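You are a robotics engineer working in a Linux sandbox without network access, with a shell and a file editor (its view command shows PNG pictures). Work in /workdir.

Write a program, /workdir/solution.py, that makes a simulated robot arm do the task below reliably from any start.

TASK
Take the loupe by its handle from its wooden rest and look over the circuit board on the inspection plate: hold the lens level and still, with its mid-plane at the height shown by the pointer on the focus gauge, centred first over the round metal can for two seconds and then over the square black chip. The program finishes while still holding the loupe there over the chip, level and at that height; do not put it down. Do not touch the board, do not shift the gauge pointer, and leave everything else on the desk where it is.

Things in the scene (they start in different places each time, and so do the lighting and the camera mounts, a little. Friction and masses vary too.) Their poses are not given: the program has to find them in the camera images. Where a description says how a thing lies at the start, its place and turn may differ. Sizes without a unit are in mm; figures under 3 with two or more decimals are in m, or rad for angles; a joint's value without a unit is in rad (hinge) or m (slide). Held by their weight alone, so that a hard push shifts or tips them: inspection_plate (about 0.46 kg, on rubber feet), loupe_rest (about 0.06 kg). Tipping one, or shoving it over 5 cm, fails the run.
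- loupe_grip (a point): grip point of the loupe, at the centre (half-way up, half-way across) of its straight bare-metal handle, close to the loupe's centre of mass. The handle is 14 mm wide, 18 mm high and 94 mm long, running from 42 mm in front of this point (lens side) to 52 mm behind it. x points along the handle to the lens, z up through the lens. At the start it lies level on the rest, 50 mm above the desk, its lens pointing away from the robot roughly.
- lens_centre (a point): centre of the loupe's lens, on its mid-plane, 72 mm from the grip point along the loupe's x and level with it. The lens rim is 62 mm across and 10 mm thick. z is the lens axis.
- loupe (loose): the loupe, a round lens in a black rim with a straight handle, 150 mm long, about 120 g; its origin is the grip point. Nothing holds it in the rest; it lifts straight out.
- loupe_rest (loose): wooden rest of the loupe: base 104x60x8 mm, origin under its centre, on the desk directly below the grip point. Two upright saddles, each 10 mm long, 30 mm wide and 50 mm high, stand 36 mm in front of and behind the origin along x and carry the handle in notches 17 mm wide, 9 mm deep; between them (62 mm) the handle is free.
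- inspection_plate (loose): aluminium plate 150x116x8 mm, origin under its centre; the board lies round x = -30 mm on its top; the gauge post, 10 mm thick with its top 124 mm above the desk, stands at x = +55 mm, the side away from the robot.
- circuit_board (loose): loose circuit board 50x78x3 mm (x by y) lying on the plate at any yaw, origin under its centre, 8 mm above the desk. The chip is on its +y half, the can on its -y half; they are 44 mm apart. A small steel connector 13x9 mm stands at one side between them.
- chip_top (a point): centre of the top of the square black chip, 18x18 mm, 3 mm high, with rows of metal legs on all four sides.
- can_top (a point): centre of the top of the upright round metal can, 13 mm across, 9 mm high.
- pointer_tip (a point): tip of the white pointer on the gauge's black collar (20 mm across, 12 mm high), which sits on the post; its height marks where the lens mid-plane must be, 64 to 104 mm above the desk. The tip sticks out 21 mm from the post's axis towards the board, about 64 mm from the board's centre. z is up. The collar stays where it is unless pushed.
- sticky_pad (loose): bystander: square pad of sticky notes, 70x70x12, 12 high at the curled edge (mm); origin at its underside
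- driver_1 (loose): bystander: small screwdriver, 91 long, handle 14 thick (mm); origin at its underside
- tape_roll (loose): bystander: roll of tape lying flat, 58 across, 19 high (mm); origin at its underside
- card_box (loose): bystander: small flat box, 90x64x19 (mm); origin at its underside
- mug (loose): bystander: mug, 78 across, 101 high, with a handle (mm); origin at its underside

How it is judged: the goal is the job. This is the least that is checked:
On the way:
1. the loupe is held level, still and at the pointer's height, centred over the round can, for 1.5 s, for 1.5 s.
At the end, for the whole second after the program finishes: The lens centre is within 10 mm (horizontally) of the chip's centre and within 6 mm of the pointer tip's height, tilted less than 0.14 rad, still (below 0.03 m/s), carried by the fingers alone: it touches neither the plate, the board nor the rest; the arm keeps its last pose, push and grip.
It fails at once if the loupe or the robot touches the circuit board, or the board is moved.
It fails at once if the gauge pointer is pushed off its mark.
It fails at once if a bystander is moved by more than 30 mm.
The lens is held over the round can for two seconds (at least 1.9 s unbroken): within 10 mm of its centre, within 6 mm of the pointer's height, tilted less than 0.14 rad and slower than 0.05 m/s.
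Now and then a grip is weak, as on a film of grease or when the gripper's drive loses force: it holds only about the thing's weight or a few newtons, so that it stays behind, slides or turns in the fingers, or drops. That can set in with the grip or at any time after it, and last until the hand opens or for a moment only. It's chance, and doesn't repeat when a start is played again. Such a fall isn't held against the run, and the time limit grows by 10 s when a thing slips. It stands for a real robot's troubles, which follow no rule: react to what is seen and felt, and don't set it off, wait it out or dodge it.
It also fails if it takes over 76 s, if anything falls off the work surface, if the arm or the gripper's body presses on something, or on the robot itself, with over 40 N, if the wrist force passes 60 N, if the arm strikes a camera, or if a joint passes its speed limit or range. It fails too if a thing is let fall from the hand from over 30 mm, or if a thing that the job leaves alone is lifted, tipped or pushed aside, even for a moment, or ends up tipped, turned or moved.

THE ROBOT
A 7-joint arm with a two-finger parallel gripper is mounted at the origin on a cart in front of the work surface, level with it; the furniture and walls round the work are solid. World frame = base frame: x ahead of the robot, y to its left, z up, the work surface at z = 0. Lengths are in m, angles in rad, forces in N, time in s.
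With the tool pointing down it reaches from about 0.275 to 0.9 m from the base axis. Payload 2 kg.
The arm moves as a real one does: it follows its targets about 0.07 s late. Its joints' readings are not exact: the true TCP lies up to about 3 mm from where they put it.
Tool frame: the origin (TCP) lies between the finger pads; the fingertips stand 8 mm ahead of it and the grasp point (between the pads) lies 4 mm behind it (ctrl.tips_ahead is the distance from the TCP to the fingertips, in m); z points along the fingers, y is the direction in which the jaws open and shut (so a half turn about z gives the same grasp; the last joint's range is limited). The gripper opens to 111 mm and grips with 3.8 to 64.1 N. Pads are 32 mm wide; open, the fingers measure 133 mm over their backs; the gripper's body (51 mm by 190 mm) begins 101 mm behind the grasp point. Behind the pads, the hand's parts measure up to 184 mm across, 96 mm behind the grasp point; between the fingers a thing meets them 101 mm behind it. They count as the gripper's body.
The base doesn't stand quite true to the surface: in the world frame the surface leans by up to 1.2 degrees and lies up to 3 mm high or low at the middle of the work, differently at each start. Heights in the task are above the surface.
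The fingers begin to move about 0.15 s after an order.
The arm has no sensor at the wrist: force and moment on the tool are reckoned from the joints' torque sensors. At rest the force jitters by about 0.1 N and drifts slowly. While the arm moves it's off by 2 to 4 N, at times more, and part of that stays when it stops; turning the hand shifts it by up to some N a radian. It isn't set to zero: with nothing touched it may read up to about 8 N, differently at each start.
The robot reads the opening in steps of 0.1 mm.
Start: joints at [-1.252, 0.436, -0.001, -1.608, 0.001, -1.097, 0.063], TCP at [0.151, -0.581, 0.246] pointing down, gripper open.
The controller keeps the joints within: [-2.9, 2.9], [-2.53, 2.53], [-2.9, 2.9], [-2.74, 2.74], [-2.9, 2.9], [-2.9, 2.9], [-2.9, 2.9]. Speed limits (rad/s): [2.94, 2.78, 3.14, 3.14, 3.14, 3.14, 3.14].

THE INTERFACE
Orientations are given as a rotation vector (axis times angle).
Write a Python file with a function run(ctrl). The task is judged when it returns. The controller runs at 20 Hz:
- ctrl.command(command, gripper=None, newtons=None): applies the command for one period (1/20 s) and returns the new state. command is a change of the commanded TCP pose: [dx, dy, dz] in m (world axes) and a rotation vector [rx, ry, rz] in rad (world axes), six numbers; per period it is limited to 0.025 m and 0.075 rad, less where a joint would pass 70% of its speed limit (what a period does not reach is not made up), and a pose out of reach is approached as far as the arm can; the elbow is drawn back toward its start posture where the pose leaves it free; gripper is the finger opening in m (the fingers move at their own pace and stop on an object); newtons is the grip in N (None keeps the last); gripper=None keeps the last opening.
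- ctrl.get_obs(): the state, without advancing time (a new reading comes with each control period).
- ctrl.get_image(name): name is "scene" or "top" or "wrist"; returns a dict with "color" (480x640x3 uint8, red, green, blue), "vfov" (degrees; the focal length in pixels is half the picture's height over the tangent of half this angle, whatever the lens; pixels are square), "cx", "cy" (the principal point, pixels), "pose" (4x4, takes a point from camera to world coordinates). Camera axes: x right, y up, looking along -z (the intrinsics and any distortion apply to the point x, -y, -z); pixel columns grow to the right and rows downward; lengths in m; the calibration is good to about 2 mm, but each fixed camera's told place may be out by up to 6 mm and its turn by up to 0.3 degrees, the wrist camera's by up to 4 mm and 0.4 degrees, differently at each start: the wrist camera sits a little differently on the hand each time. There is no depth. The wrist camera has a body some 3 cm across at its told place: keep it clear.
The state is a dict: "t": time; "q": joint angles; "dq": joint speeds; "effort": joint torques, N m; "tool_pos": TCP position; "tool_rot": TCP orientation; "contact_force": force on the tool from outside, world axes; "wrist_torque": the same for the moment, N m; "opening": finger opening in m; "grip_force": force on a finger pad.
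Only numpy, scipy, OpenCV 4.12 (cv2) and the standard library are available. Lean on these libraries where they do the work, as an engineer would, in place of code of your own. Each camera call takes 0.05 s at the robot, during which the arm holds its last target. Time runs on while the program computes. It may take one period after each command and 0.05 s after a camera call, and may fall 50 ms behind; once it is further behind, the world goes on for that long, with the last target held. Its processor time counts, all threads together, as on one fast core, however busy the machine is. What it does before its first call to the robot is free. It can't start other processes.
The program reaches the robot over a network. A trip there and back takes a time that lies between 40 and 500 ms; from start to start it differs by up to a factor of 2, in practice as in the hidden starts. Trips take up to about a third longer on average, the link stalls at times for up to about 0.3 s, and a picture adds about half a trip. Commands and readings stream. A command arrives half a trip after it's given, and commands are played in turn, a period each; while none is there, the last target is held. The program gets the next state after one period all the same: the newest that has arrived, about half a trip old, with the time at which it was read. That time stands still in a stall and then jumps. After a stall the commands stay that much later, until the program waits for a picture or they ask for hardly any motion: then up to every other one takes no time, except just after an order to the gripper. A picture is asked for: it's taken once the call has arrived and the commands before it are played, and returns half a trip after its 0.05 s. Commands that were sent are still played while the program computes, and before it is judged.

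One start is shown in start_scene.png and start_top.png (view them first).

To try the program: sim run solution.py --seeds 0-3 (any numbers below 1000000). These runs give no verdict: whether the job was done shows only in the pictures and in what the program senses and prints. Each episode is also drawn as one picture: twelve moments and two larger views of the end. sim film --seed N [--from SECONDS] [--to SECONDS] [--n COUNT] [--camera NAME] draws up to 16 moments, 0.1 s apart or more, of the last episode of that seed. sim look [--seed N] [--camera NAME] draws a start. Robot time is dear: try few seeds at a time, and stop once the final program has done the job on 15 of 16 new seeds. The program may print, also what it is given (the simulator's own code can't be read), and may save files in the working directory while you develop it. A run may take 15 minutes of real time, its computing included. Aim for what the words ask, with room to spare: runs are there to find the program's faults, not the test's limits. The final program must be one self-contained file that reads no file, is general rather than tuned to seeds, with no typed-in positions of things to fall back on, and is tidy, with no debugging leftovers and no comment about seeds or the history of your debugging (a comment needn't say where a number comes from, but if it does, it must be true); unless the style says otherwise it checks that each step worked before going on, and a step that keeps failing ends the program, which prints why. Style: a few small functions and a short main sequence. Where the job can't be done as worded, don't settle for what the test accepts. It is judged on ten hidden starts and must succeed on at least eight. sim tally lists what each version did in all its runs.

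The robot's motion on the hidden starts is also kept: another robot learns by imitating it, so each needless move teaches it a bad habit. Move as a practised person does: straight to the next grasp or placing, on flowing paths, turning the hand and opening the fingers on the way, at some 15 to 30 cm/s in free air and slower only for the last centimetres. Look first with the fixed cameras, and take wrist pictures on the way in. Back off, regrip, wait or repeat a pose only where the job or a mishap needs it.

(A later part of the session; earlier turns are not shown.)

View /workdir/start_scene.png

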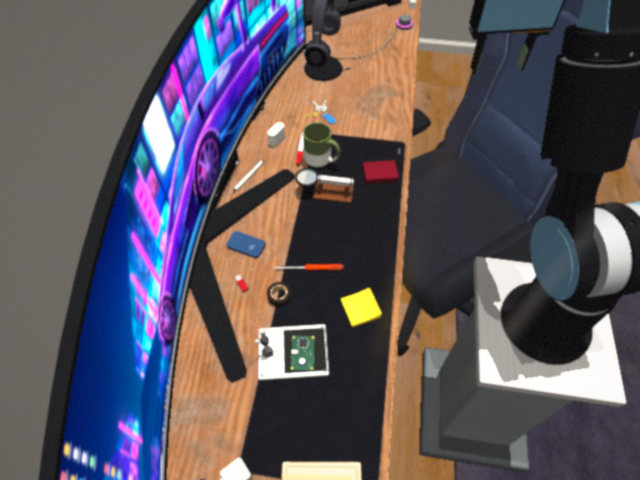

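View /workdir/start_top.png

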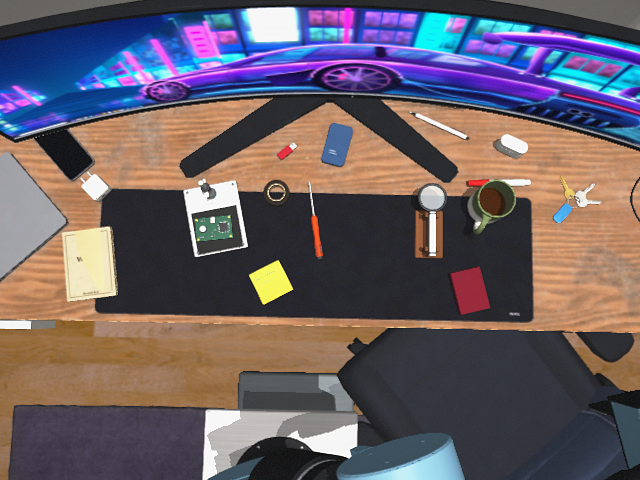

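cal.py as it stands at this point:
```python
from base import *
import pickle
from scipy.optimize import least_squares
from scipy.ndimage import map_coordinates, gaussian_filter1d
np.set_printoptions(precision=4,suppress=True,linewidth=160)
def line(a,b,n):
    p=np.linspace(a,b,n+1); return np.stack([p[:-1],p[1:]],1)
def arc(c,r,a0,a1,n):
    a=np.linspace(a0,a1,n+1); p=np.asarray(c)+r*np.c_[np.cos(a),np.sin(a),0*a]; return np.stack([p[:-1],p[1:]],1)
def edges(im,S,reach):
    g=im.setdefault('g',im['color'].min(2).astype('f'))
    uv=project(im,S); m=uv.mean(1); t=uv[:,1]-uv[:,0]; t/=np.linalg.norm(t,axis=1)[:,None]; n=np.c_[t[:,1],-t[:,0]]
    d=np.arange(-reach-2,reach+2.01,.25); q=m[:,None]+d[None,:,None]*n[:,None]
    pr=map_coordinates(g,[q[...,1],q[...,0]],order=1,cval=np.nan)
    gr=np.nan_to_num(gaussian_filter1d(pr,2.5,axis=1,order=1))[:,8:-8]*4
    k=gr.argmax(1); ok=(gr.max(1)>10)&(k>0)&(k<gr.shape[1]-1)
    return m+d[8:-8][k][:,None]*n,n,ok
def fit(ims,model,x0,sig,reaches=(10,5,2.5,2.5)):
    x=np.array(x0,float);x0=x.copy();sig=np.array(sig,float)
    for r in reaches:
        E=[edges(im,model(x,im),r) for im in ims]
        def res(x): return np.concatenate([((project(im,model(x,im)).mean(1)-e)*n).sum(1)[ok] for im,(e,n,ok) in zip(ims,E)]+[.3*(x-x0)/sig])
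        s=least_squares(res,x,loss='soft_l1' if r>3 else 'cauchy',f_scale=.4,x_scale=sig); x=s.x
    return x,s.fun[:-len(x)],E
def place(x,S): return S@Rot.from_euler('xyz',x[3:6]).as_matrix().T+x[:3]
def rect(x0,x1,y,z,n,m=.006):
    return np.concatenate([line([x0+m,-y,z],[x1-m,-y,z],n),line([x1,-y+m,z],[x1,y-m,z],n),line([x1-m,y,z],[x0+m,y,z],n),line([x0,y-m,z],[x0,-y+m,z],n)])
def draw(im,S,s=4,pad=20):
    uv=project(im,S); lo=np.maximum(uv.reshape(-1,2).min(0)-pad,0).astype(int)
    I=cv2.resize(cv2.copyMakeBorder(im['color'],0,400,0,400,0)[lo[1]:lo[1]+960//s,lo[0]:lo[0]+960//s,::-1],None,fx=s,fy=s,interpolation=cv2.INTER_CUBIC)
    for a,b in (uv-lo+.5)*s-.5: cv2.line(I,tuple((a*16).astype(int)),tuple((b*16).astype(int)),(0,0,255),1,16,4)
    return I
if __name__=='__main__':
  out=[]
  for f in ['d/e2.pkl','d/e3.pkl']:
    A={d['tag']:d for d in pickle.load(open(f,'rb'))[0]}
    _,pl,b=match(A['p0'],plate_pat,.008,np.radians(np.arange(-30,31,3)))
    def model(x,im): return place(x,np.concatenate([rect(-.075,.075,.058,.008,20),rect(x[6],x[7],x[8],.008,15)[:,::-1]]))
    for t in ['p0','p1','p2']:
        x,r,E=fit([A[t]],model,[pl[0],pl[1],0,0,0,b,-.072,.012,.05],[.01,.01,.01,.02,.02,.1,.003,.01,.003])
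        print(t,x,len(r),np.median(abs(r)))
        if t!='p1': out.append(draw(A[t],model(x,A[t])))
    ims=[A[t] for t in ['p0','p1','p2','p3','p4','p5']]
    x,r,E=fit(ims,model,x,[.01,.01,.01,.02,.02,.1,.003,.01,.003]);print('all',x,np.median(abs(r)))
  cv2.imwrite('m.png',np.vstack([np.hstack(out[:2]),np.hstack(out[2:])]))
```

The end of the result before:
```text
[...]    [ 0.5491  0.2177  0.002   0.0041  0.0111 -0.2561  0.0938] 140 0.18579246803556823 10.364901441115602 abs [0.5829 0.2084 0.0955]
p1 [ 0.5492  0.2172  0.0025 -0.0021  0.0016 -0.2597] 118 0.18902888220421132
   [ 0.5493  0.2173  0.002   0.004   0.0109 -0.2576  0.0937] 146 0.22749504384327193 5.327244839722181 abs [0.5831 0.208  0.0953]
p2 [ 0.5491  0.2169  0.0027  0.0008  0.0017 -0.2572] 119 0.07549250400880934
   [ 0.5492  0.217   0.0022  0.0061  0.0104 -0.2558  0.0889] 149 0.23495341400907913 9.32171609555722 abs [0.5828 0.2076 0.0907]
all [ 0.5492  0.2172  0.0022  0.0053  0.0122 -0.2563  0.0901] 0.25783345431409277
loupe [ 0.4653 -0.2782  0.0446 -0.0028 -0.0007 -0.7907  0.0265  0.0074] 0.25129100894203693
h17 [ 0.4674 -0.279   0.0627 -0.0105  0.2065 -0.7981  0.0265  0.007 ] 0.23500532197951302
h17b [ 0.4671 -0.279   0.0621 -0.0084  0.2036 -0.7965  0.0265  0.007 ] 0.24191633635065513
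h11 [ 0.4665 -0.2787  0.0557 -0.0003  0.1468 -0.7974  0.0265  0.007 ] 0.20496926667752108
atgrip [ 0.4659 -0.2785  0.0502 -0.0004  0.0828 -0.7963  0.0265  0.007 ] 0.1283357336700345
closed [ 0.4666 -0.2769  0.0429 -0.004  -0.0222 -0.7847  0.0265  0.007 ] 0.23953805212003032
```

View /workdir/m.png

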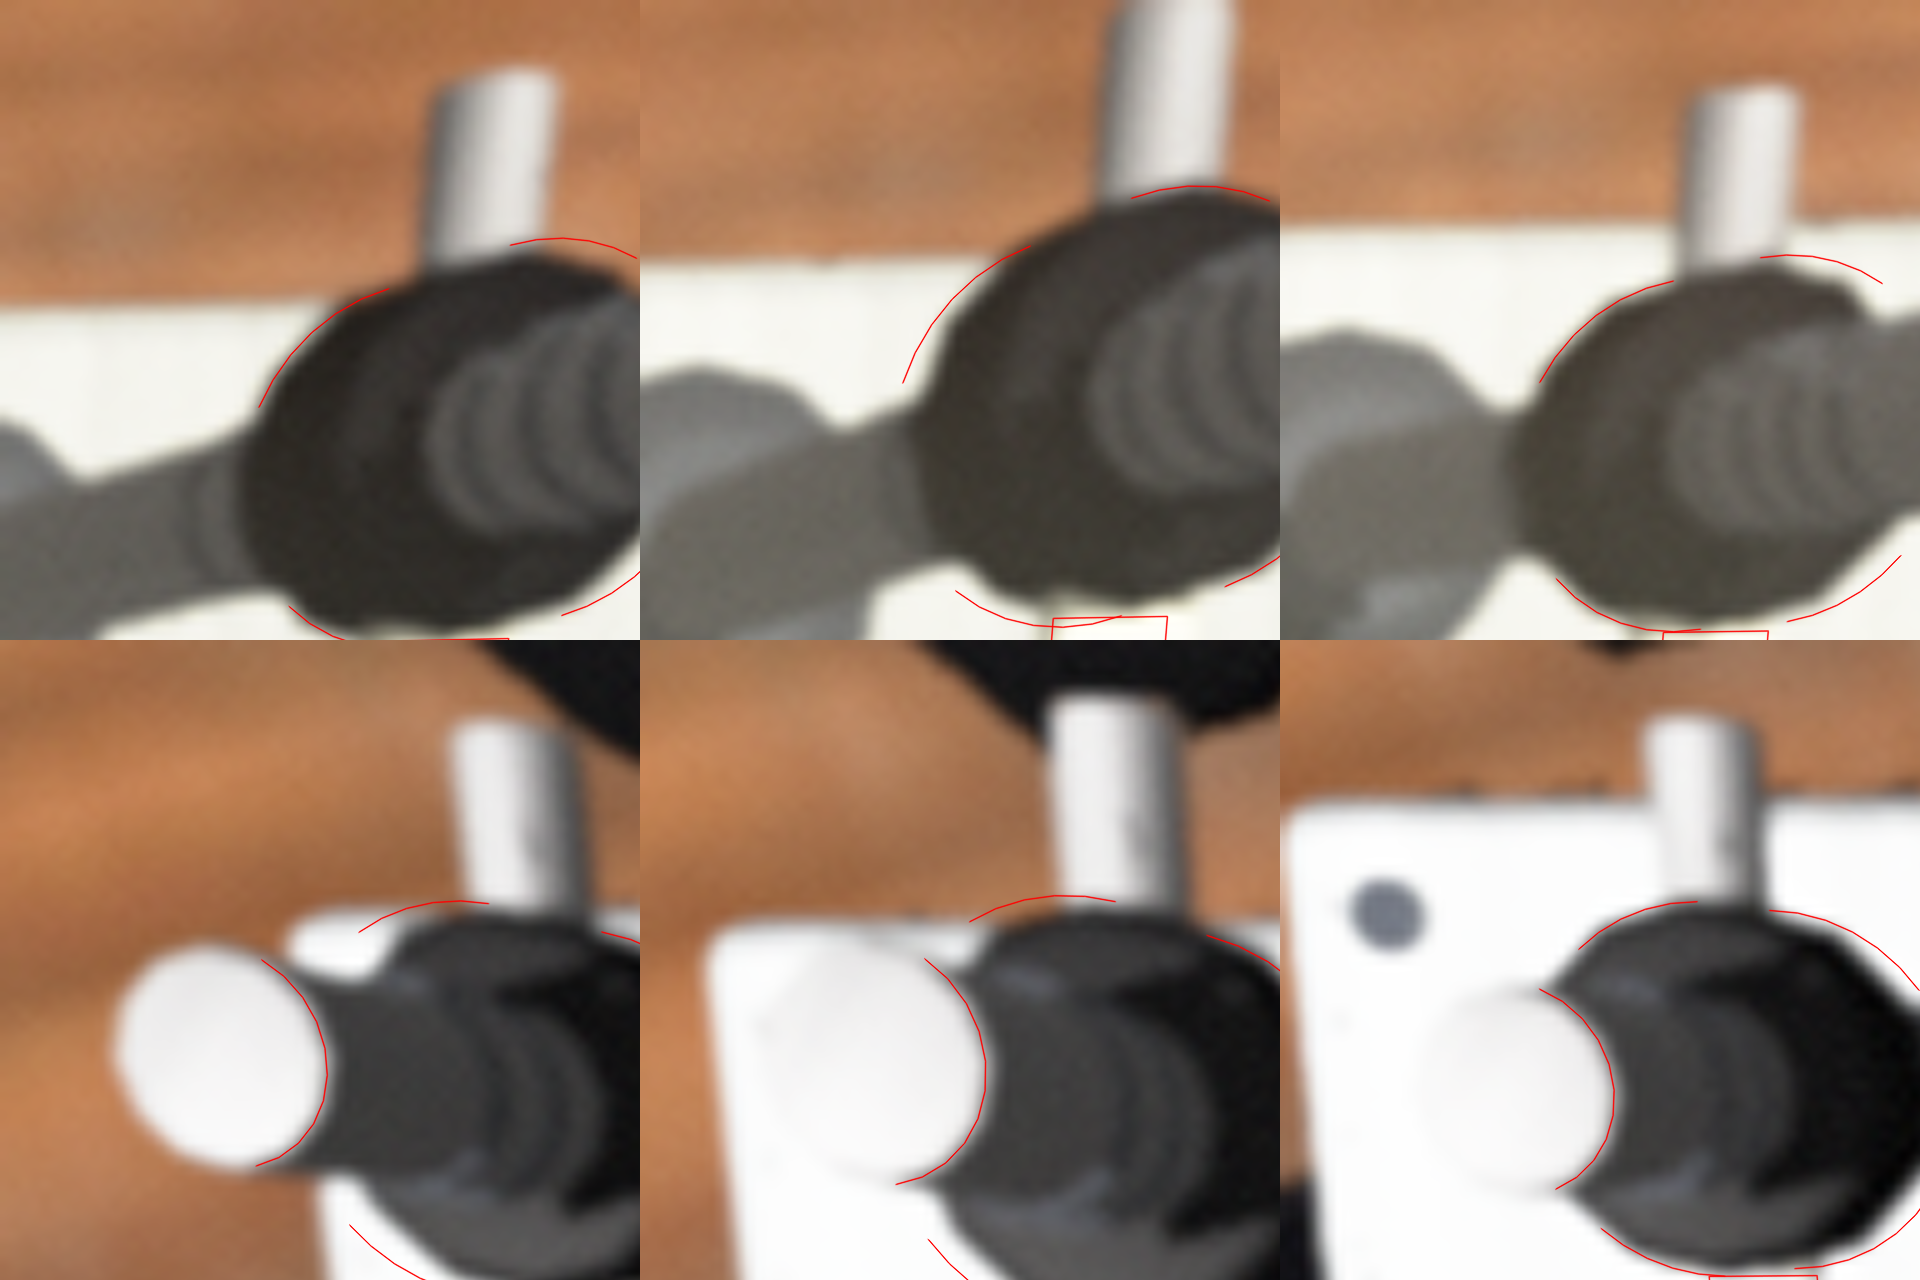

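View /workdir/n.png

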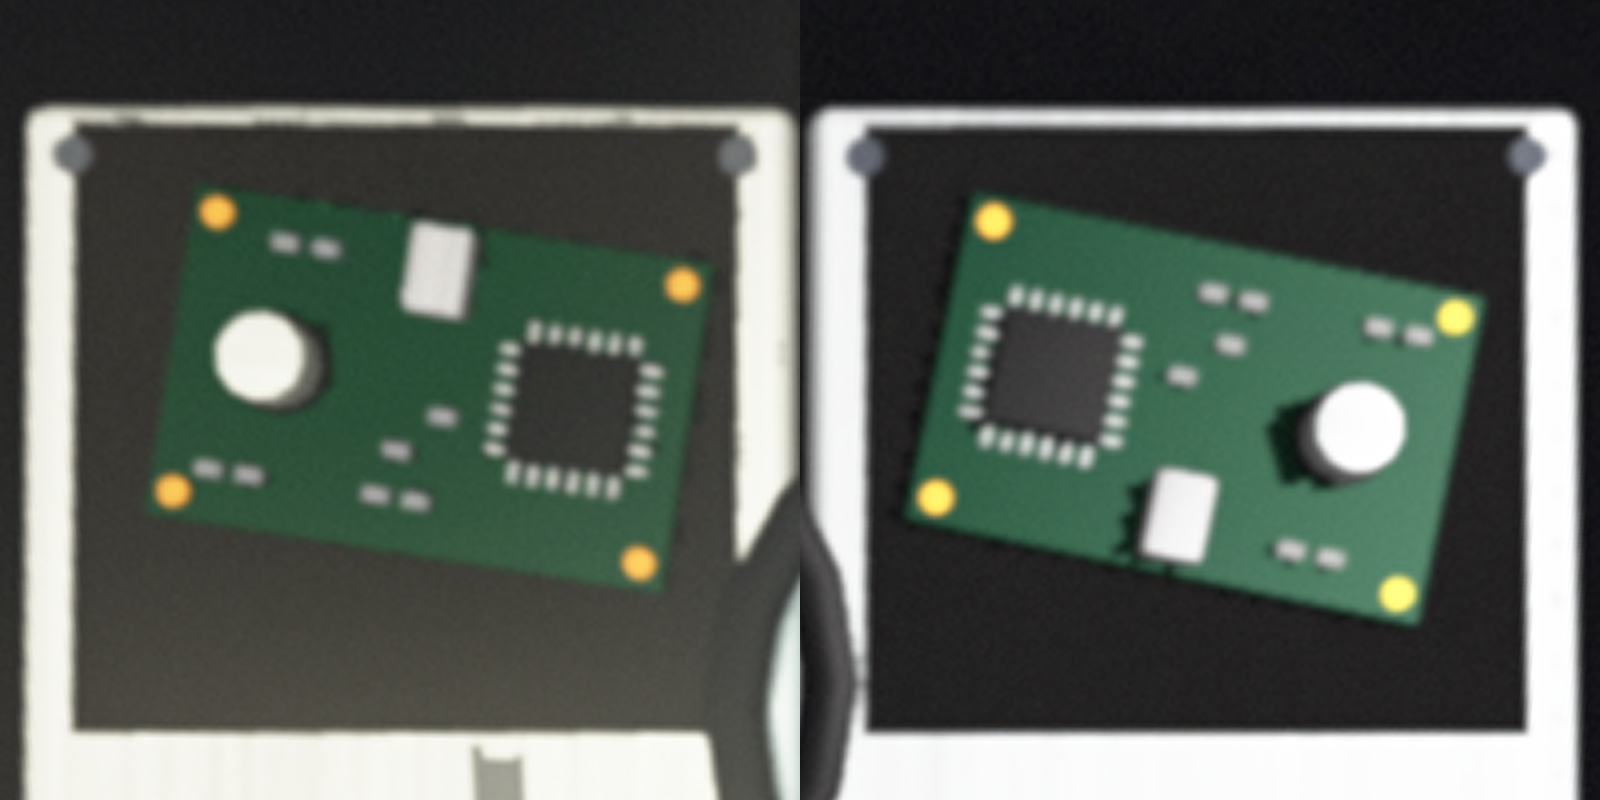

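```bash
cd /workdir; python3 - <<'E'
s=open('cal.py').read()
s=s.replace("im.setdefault('g',im['color'].min(2).astype('f'))","im.setdefault('g',255*(im['color'].min(2).astype('f')/255)**GAM)")
s=s.replace("def line(","import os\nGAM=float(os.environ.get('GAM',1))\ndef line(",1)
s=s.replace("return m+d[8:-8][k][:,None]*n,n,ok","w=np.maximum(gr-.5*gr.max(1,keepdims=True),0)*(abs(np.arange(gr.shape[1])-k[:,None])<8)+1e-9\n    return m+((w@d[8:-8])/w.sum(1))[:,None]*n,n,ok")
open('cal.py','w').write(s)
E
cat > cal3.py <<'E'
from cal import *
out=[];out2=[]
for f,h0 in [('d/e2.pkl',.081),('d/e3.pkl',.091)]:
    A={d['tag']:d for d in pickle.load(open(f,'rb'))[0]}
    _,pl,b=match(A['p0'],plate_pat,.008,np.radians(np.arange(-30,31,3)))
    def view(x,im):
        c=Rot.from_euler('xyz',x[3:6]).inv().apply(im['pose'][:3,3]-x[:3]); return np.arctan2(c[1],c[0]-.055)
    def plate(x,im):
        a=view(x,im); o=rect(-.075,.075,.058,.008,20); o=np.delete(o,np.s_[40:60] if a>0 else np.s_[0:20],0)
        return place(x,np.concatenate([o,rect(-.072,.020,.05,.008,15)[:,::-1]]))
    def gauge(x,im):
        a=view(x,im); h=x[6];r=x[7];d=x[8]
        return place(x,np.concatenate([arc([.055,0,.124],.005,a-1.2,a+1.2,10),arc([.055,0,h-d],r,a+.6,a+1.57,6)[:,::-1],arc([.055,0,h-d],r,a-1.57,a-.6,6)[:,::-1],arc([.055,0,h+d],r,a+1.57,a+2.3,5)[:,::-1],arc([.055,0,h+d],r,a-2.3,a-1.57,5)[:,::-1]]))
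    def full(x,im): return np.concatenate([plate(x,im),gauge(x,im)])
    for t in ['p0','p1','p2']:
        im=A[t]
        x,r,E=fit([im],plate,[pl[0],pl[1],0,0,0,b],[.01,.01,.01,.01,.01,.1])
        x,r,E=fit([im],full,np.r_[x,h0,.0095,.004],[.01,.01,.01,.01,.01,.1,.01,.001,.003],(3,2,2))
        print(t,x,len(r),np.median(abs(r)).round(2), r[:55].mean().round(2),r[60:105].mean().round(2), 'abs', place(x,np.array([.034,0,x[6]])))
        tab=rect(.034,.045,.003,x[6],1,0)
        out.append(draw(im,np.concatenate([gauge(x,im),place(x,tab)]),8,12)[:640,:640])
    _,g,a=match(A['h17'],loupe_pat,.055,np.radians(np.arange(-60,61,3)))
    def lou(x,im): 
        return place(x,np.concatenate([arc([.072,0,0],x[6],0,2*np.pi,36),line([-.04,-x[7],.006],[.03,-x[7],.006],14),line([.03,x[7],.006],[-.04,x[7],.006],14)]))
    x0=[g[0],g[1],.05,0,0,a,.0265,.007]
    x,r,E=fit([A[t] for t in ['h17b','h11','atgrip']],lou,x0,[.01,.01,.01,1e-5,1e-5,.1,.002,.002]);print('loupe',x,np.median(abs(r)))
    for t in ['h17','h17b','h11','atgrip','closed','lift','p0','p1','p2','p3','p4','p5']:
        im=A[t];hand=t[0] in 'plc'
        x1=x[:6].copy()
        if hand: x1[:3]=im['obs']['tool_pos'];x1[5]=im['cmd'][1]
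        y,r,E=fit([im],lou,np.r_[x1,.0265,.007],[.01,.01,.01,1e-5,1e-5,.1,1e-6,.001],(20,10,4,2,2));print(t,y,np.median(abs(r)).round(2),(place(y,np.array([.072,0,0]))-im['pose'][:3,3])@im['pose'][:3,:3])
        if t in('h11','atgrip','p0'):
            G=np.mgrid[-.02:.02:.0001,-.06:.11:.0001]
            out2.append(cv2.remap(im['color'],project(im,place(y,np.stack([G[1],G[0],0*G[0]+.009],-1))).astype('f'),None,cv2.INTER_CUBIC)[50:350,:,::-1])
cv2.imwrite('m.png',np.vstack([np.hstack(out[:3]),np.hstack(out[3:])]))
cv2.imwrite('n.png',np.vstack(out2))
E
GAM=1 python3 cal3.py; echo; GAM=2.2 python3 cal3.py
```

View /workdir/m.png

View /workdir/n.png

```text
p0 [ 0.5492 -0.139  -0.0017  0.0135  0.0282 -0.0408  0.0801  0.0096  0.0048] 139 0.18 -0.08 -0.13 abs [ 0.5854 -0.1416  0.0774]
p1 [ 0.5489 -0.139  -0.0015  0.0108  0.0263 -0.0393  0.0807  0.0097  0.0045] 142 0.2 -0.15 -0.08 abs [ 0.585  -0.1413  0.0783]
p2 [ 0.5487 -0.1392 -0.0014  0.0094  0.0245 -0.0386  0.0803  0.0097  0.0041] 148 0.2 -0.15 0.03 abs [ 0.5846 -0.1413  0.0781]
loupe [ 0.5292  0.1444  0.0582 -0.      0.     -0.0625  0.0252  0.0068] 0.3969275715075392
h17 [ 0.5286  0.1446  0.0451  0.      0.     -0.0624  0.0265  0.0071] 0.09 [ 0.0039  0.0754 -0.3063]
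h17b [ 0.5286  0.1446  0.0449  0.      0.     -0.0621  0.0265  0.0071] 0.09 [ 0.004   0.0752 -0.3073]
h11 [ 0.529   0.1442  0.0462  0.      0.     -0.0627  0.0265  0.0071] 0.11 [ 0.0051  0.0618 -0.2453]
atgrip [ 0.5293  0.1438  0.0469  0.      0.     -0.0631  0.0265  0.0071] 0.18 [ 0.0053  0.0453 -0.1852]
closed [ 0.5301  0.1495  0.0468 -0.      0.     -0.1305  0.0265  0.0088] 0.21 [ 0.0049  0.0447 -0.1868]
lift [ 0.5307  0.1478  0.1501 -0.      0.     -0.1017  0.0265  0.0068] 0.19 [ 0.0049  0.0448 -0.1874]
p0 [ 0.5046  0.0074  0.1675 -0.     -0.     -0.061   0.0265  0.0068] 0.18 [ 0.005   0.0448 -0.1873]
p1 [ 0.5017 -0.0321  0.1474  0.     -0.     -0.0538  0.0265  0.0068] 0.19 [ 0.0049  0.0448 -0.1874]
p2 [ 0.5232 -0.0322  0.1683 -0.     -0.     -0.0487  0.0265  0.0068] 0.16 [ 0.0048  0.0449 -0.1875]
p3 [ 0.4804 -0.0608  0.1478 -0.      0.     -0.0516  0.0265  0.0069] 0.19 [ 0.0049  0.0448 -0.1875]
p4 [ 0.445  -0.1279  0.1798 -0.     -0.     -0.0557  0.0265  0.0091] 0.16 [ 0.0079  0.0323 -0.1572]
p5 [ 0.4367 -0.1278  0.1132 -0.     -0.     -0.0476  0.0265  0.0069] 0.18 [ 0.0049  0.0448 -0.1874]
p0 [ 0.549   0.2177  0.0019  0.0045  0.0127 -0.2551  0.0917  0.0095  0.0048] 148 0.14 0.03 0.14 abs [0.583  0.2085 0.0932]
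p1 [ 0.5493  0.2174  0.0019  0.0046  0.0128 -0.2573  0.092   0.0096  0.0049] 149 0.14 -0.02 0.21 abs [0.5832 0.208  0.0935]
p2 [ 0.5491  0.217   0.0022  0.0059  0.0108 -0.2561  0.0916  0.0097  0.0037] 151 0.1 0.04 0.24 abs [0.5829 0.2076 0.0933]
loupe [ 0.4653 -0.2782  0.0443 -0.     -0.     -0.7908  0.0265  0.0074] 0.23946377689111054
h17 [ 0.4655 -0.2779  0.0455 -0.     -0.     -0.791   0.0265  0.0076] 0.07 [ 0.0123  0.0671 -0.3081]
h17b [ 0.4654 -0.2779  0.0455 -0.     -0.     -0.7911  0.0265  0.0076] 0.07 [ 0.0094  0.0654 -0.3087]
h11 [ 0.4653 -0.2781  0.0447 -0.      0.     -0.7909  0.0265  0.0074] 0.11 [ 0.0109  0.0529 -0.2489]
atgrip [ 0.4654 -0.2784  0.0444 -0.      0.     -0.7916  0.0265  0.0073] 0.14 [ 0.0107  0.0364 -0.1898]
closed [ 0.4667 -0.2769  0.0445 -0.     -0.     -0.7862  0.0265  0.0069] 0.19 [ 0.0087  0.0353 -0.1914]
lift [ 0.4678 -0.2772  0.1472 -0.     -0.     -0.7861  0.0265  0.0068] 0.21 [ 0.0087  0.0354 -0.1915]
p0 [ 0.4668  0.0962  0.1655 -0.     -0.     -0.26    0.0265  0.0067] 0.22 [ 0.0087  0.0355 -0.1924]
p1 [ 0.4763  0.1345  0.144  -0.     -0.     -0.2579  0.0265  0.0067] 0.19 [ 0.0087  0.0355 -0.1923]
p2 [ 0.4974  0.1297  0.1653 -0.     -0.     -0.2624  0.0265  0.0067] 0.15 [ 0.0087  0.0355 -0.1924]
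p3 [ 0.4646  0.1698  0.1449 -0.     -0.     -0.255   0.0265  0.0067] 0.21 [ 0.0087  0.0355 -0.1924]
p4 [ 0.4561  0.2417  0.1451 -0.     -0.     -0.2599  0.0265  0.0067] 0.22 [ 0.0087  0.0355 -0.1925]
p5 [ 0.4444  0.2457  0.1097 -0.     -0.     -0.2618  0.0265  0.0068] 0.2 [ 0.0087  0.0355 -0.1923]

p0 [ 0.5492 -0.139  -0.0026  0.0119  0.0273 -0.0408  0.0812  0.0099  0.0048] 125 0.13 -0.07 -0.25 abs [ 0.5853 -0.1414  0.0776]
p1 [ 0.5489 -0.139  -0.0024  0.0147  0.0278 -0.0423  0.0806  0.0099  0.0048] 123 0.13 -0.09 -0.29 abs [ 0.5851 -0.1417  0.0772]
p2 [ 0.5487 -0.139  -0.0021  0.0141  0.0255 -0.0399  0.0803  0.01    0.0039] 148 0.17 -0.13 -0.4 abs [ 0.5846 -0.1416  0.0773]
loupe [ 0.5292  0.1444  0.0589  0.      0.     -0.0622  0.025   0.0066] 0.34972240250000913
h17 [ 0.5286  0.1445  0.0421  0.      0.     -0.0617  0.0265  0.0067] 0.11 [ 0.004   0.0761 -0.3092]
h17b [ 0.5286  0.1445  0.0419  0.      0.     -0.0615  0.0265  0.0067] 0.1 [ 0.0041  0.0759 -0.3102]
h11 [ 0.529   0.1442  0.0447  0.     -0.     -0.0625  0.0265  0.0069] 0.11 [ 0.0051  0.0622 -0.2468]
atgrip [ 0.5293  0.1438  0.046   0.     -0.     -0.0632  0.0265  0.0069] 0.14 [ 0.0054  0.0456 -0.1861]
closed [ 0.5299  0.1474  0.0458 -0.     -0.     -0.1019  0.0265  0.0068] 0.17 [ 0.005   0.0449 -0.1878]
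lift [ 0.5306  0.1478  0.1488  0.      0.     -0.1019  0.0265  0.0067] 0.14 [ 0.005   0.0451 -0.1887]
p0 [ 0.5046  0.0074  0.1663  0.      0.     -0.061   0.0265  0.0067] 0.14 [ 0.005   0.0451 -0.1885]
p1 [ 0.5017 -0.0321  0.1462  0.      0.     -0.0539  0.0265  0.0067] 0.13 [ 0.0049  0.0451 -0.1885]
p2 [ 0.5232 -0.0323  0.167   0.      0.     -0.0486  0.0265  0.0067] 0.15 [ 0.0049  0.0451 -0.1888]
p3 [ 0.4804 -0.0608  0.1466  0.      0.     -0.0516  0.0265  0.0067] 0.12 [ 0.0049  0.0451 -0.1887]
p4 [ 0.445  -0.126   0.1683 -0.      0.     -0.121   0.0265  0.006 ] 0.15 [ 0.0107  0.0349 -0.1683]
p5 [ 0.4366 -0.1278  0.112   0.     -0.     -0.0477  0.0265  0.0068] 0.14 [ 0.0049  0.0451 -0.1885]
p0 [ 0.5489  0.2176  0.0016  0.0004  0.014  -0.2541  0.0912  0.0098  0.0047] 147 0.2 -0.15 -0.44 abs [0.583  0.2087 0.0923]
p1 [ 0.5491  0.2173  0.0014  0.0021  0.0151 -0.2546  0.0914  0.0098  0.0048] 147 0.22 -0.18 -0.37 abs [0.5833 0.2082 0.0923]
p2 [ 0.5489  0.2169  0.0018  0.0023  0.0126 -0.2549  0.091   0.0099  0.0038] 151 0.16 -0.18 -0.33 abs [0.5829 0.2078 0.0924]
loupe [ 0.4653 -0.2782  0.0444 -0.     -0.     -0.7909  0.0263  0.0072] 0.254266467820953
h17 [ 0.4654 -0.2778  0.0429 -0.     -0.     -0.7905  0.0265  0.0074] 0.07 [ 0.0123  0.0676 -0.3106]
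h17b [ 0.4653 -0.2778  0.043  -0.     -0.     -0.7908  0.0265  0.0074] 0.07 [ 0.0094  0.0659 -0.3111]
h11 [ 0.4652 -0.2781  0.0427 -0.      0.     -0.7908  0.0265  0.0073] 0.09 [ 0.011   0.0533 -0.2509]
atgrip [ 0.4652 -0.2784  0.0428 -0.      0.     -0.7914  0.0265  0.0071] 0.16 [ 0.0108  0.0367 -0.1913]
closed [ 0.4666 -0.2768  0.0429 -0.      0.     -0.7863  0.0265  0.0068] 0.18 [ 0.0087  0.0356 -0.1929]
lift [ 0.4677 -0.2772  0.1456 -0.     -0.     -0.7864  0.0265  0.0068] 0.17 [ 0.0087  0.0357 -0.1931]
p0 [ 0.4667  0.0962  0.1639 -0.     -0.     -0.2606  0.0265  0.0066] 0.21 [ 0.0088  0.0359 -0.1939]
p1 [ 0.4762  0.1345  0.1425 -0.     -0.     -0.259   0.0265  0.0066] 0.22 [ 0.0088  0.0358 -0.1938]
p2 [ 0.4973  0.1296  0.1637 -0.     -0.     -0.2631  0.0265  0.0066] 0.2 [ 0.0088  0.0359 -0.1939]
p3 [ 0.4645  0.1697  0.1433 -0.     -0.     -0.2559  0.0265  0.0066] 0.22 [ 0.0088  0.0358 -0.1939]
p4 [ 0.456   0.2417  0.1433 -0.     -0.     -0.2602  0.0265  0.0066] 0.19 [ 0.0088  0.0359 -0.1942]
p5 [ 0.4443  0.2457  0.1081 -0.     -0.     -0.263   0.0265  0.0066] 0.21 [ 0.0089  0.0358 -0.1939]
```

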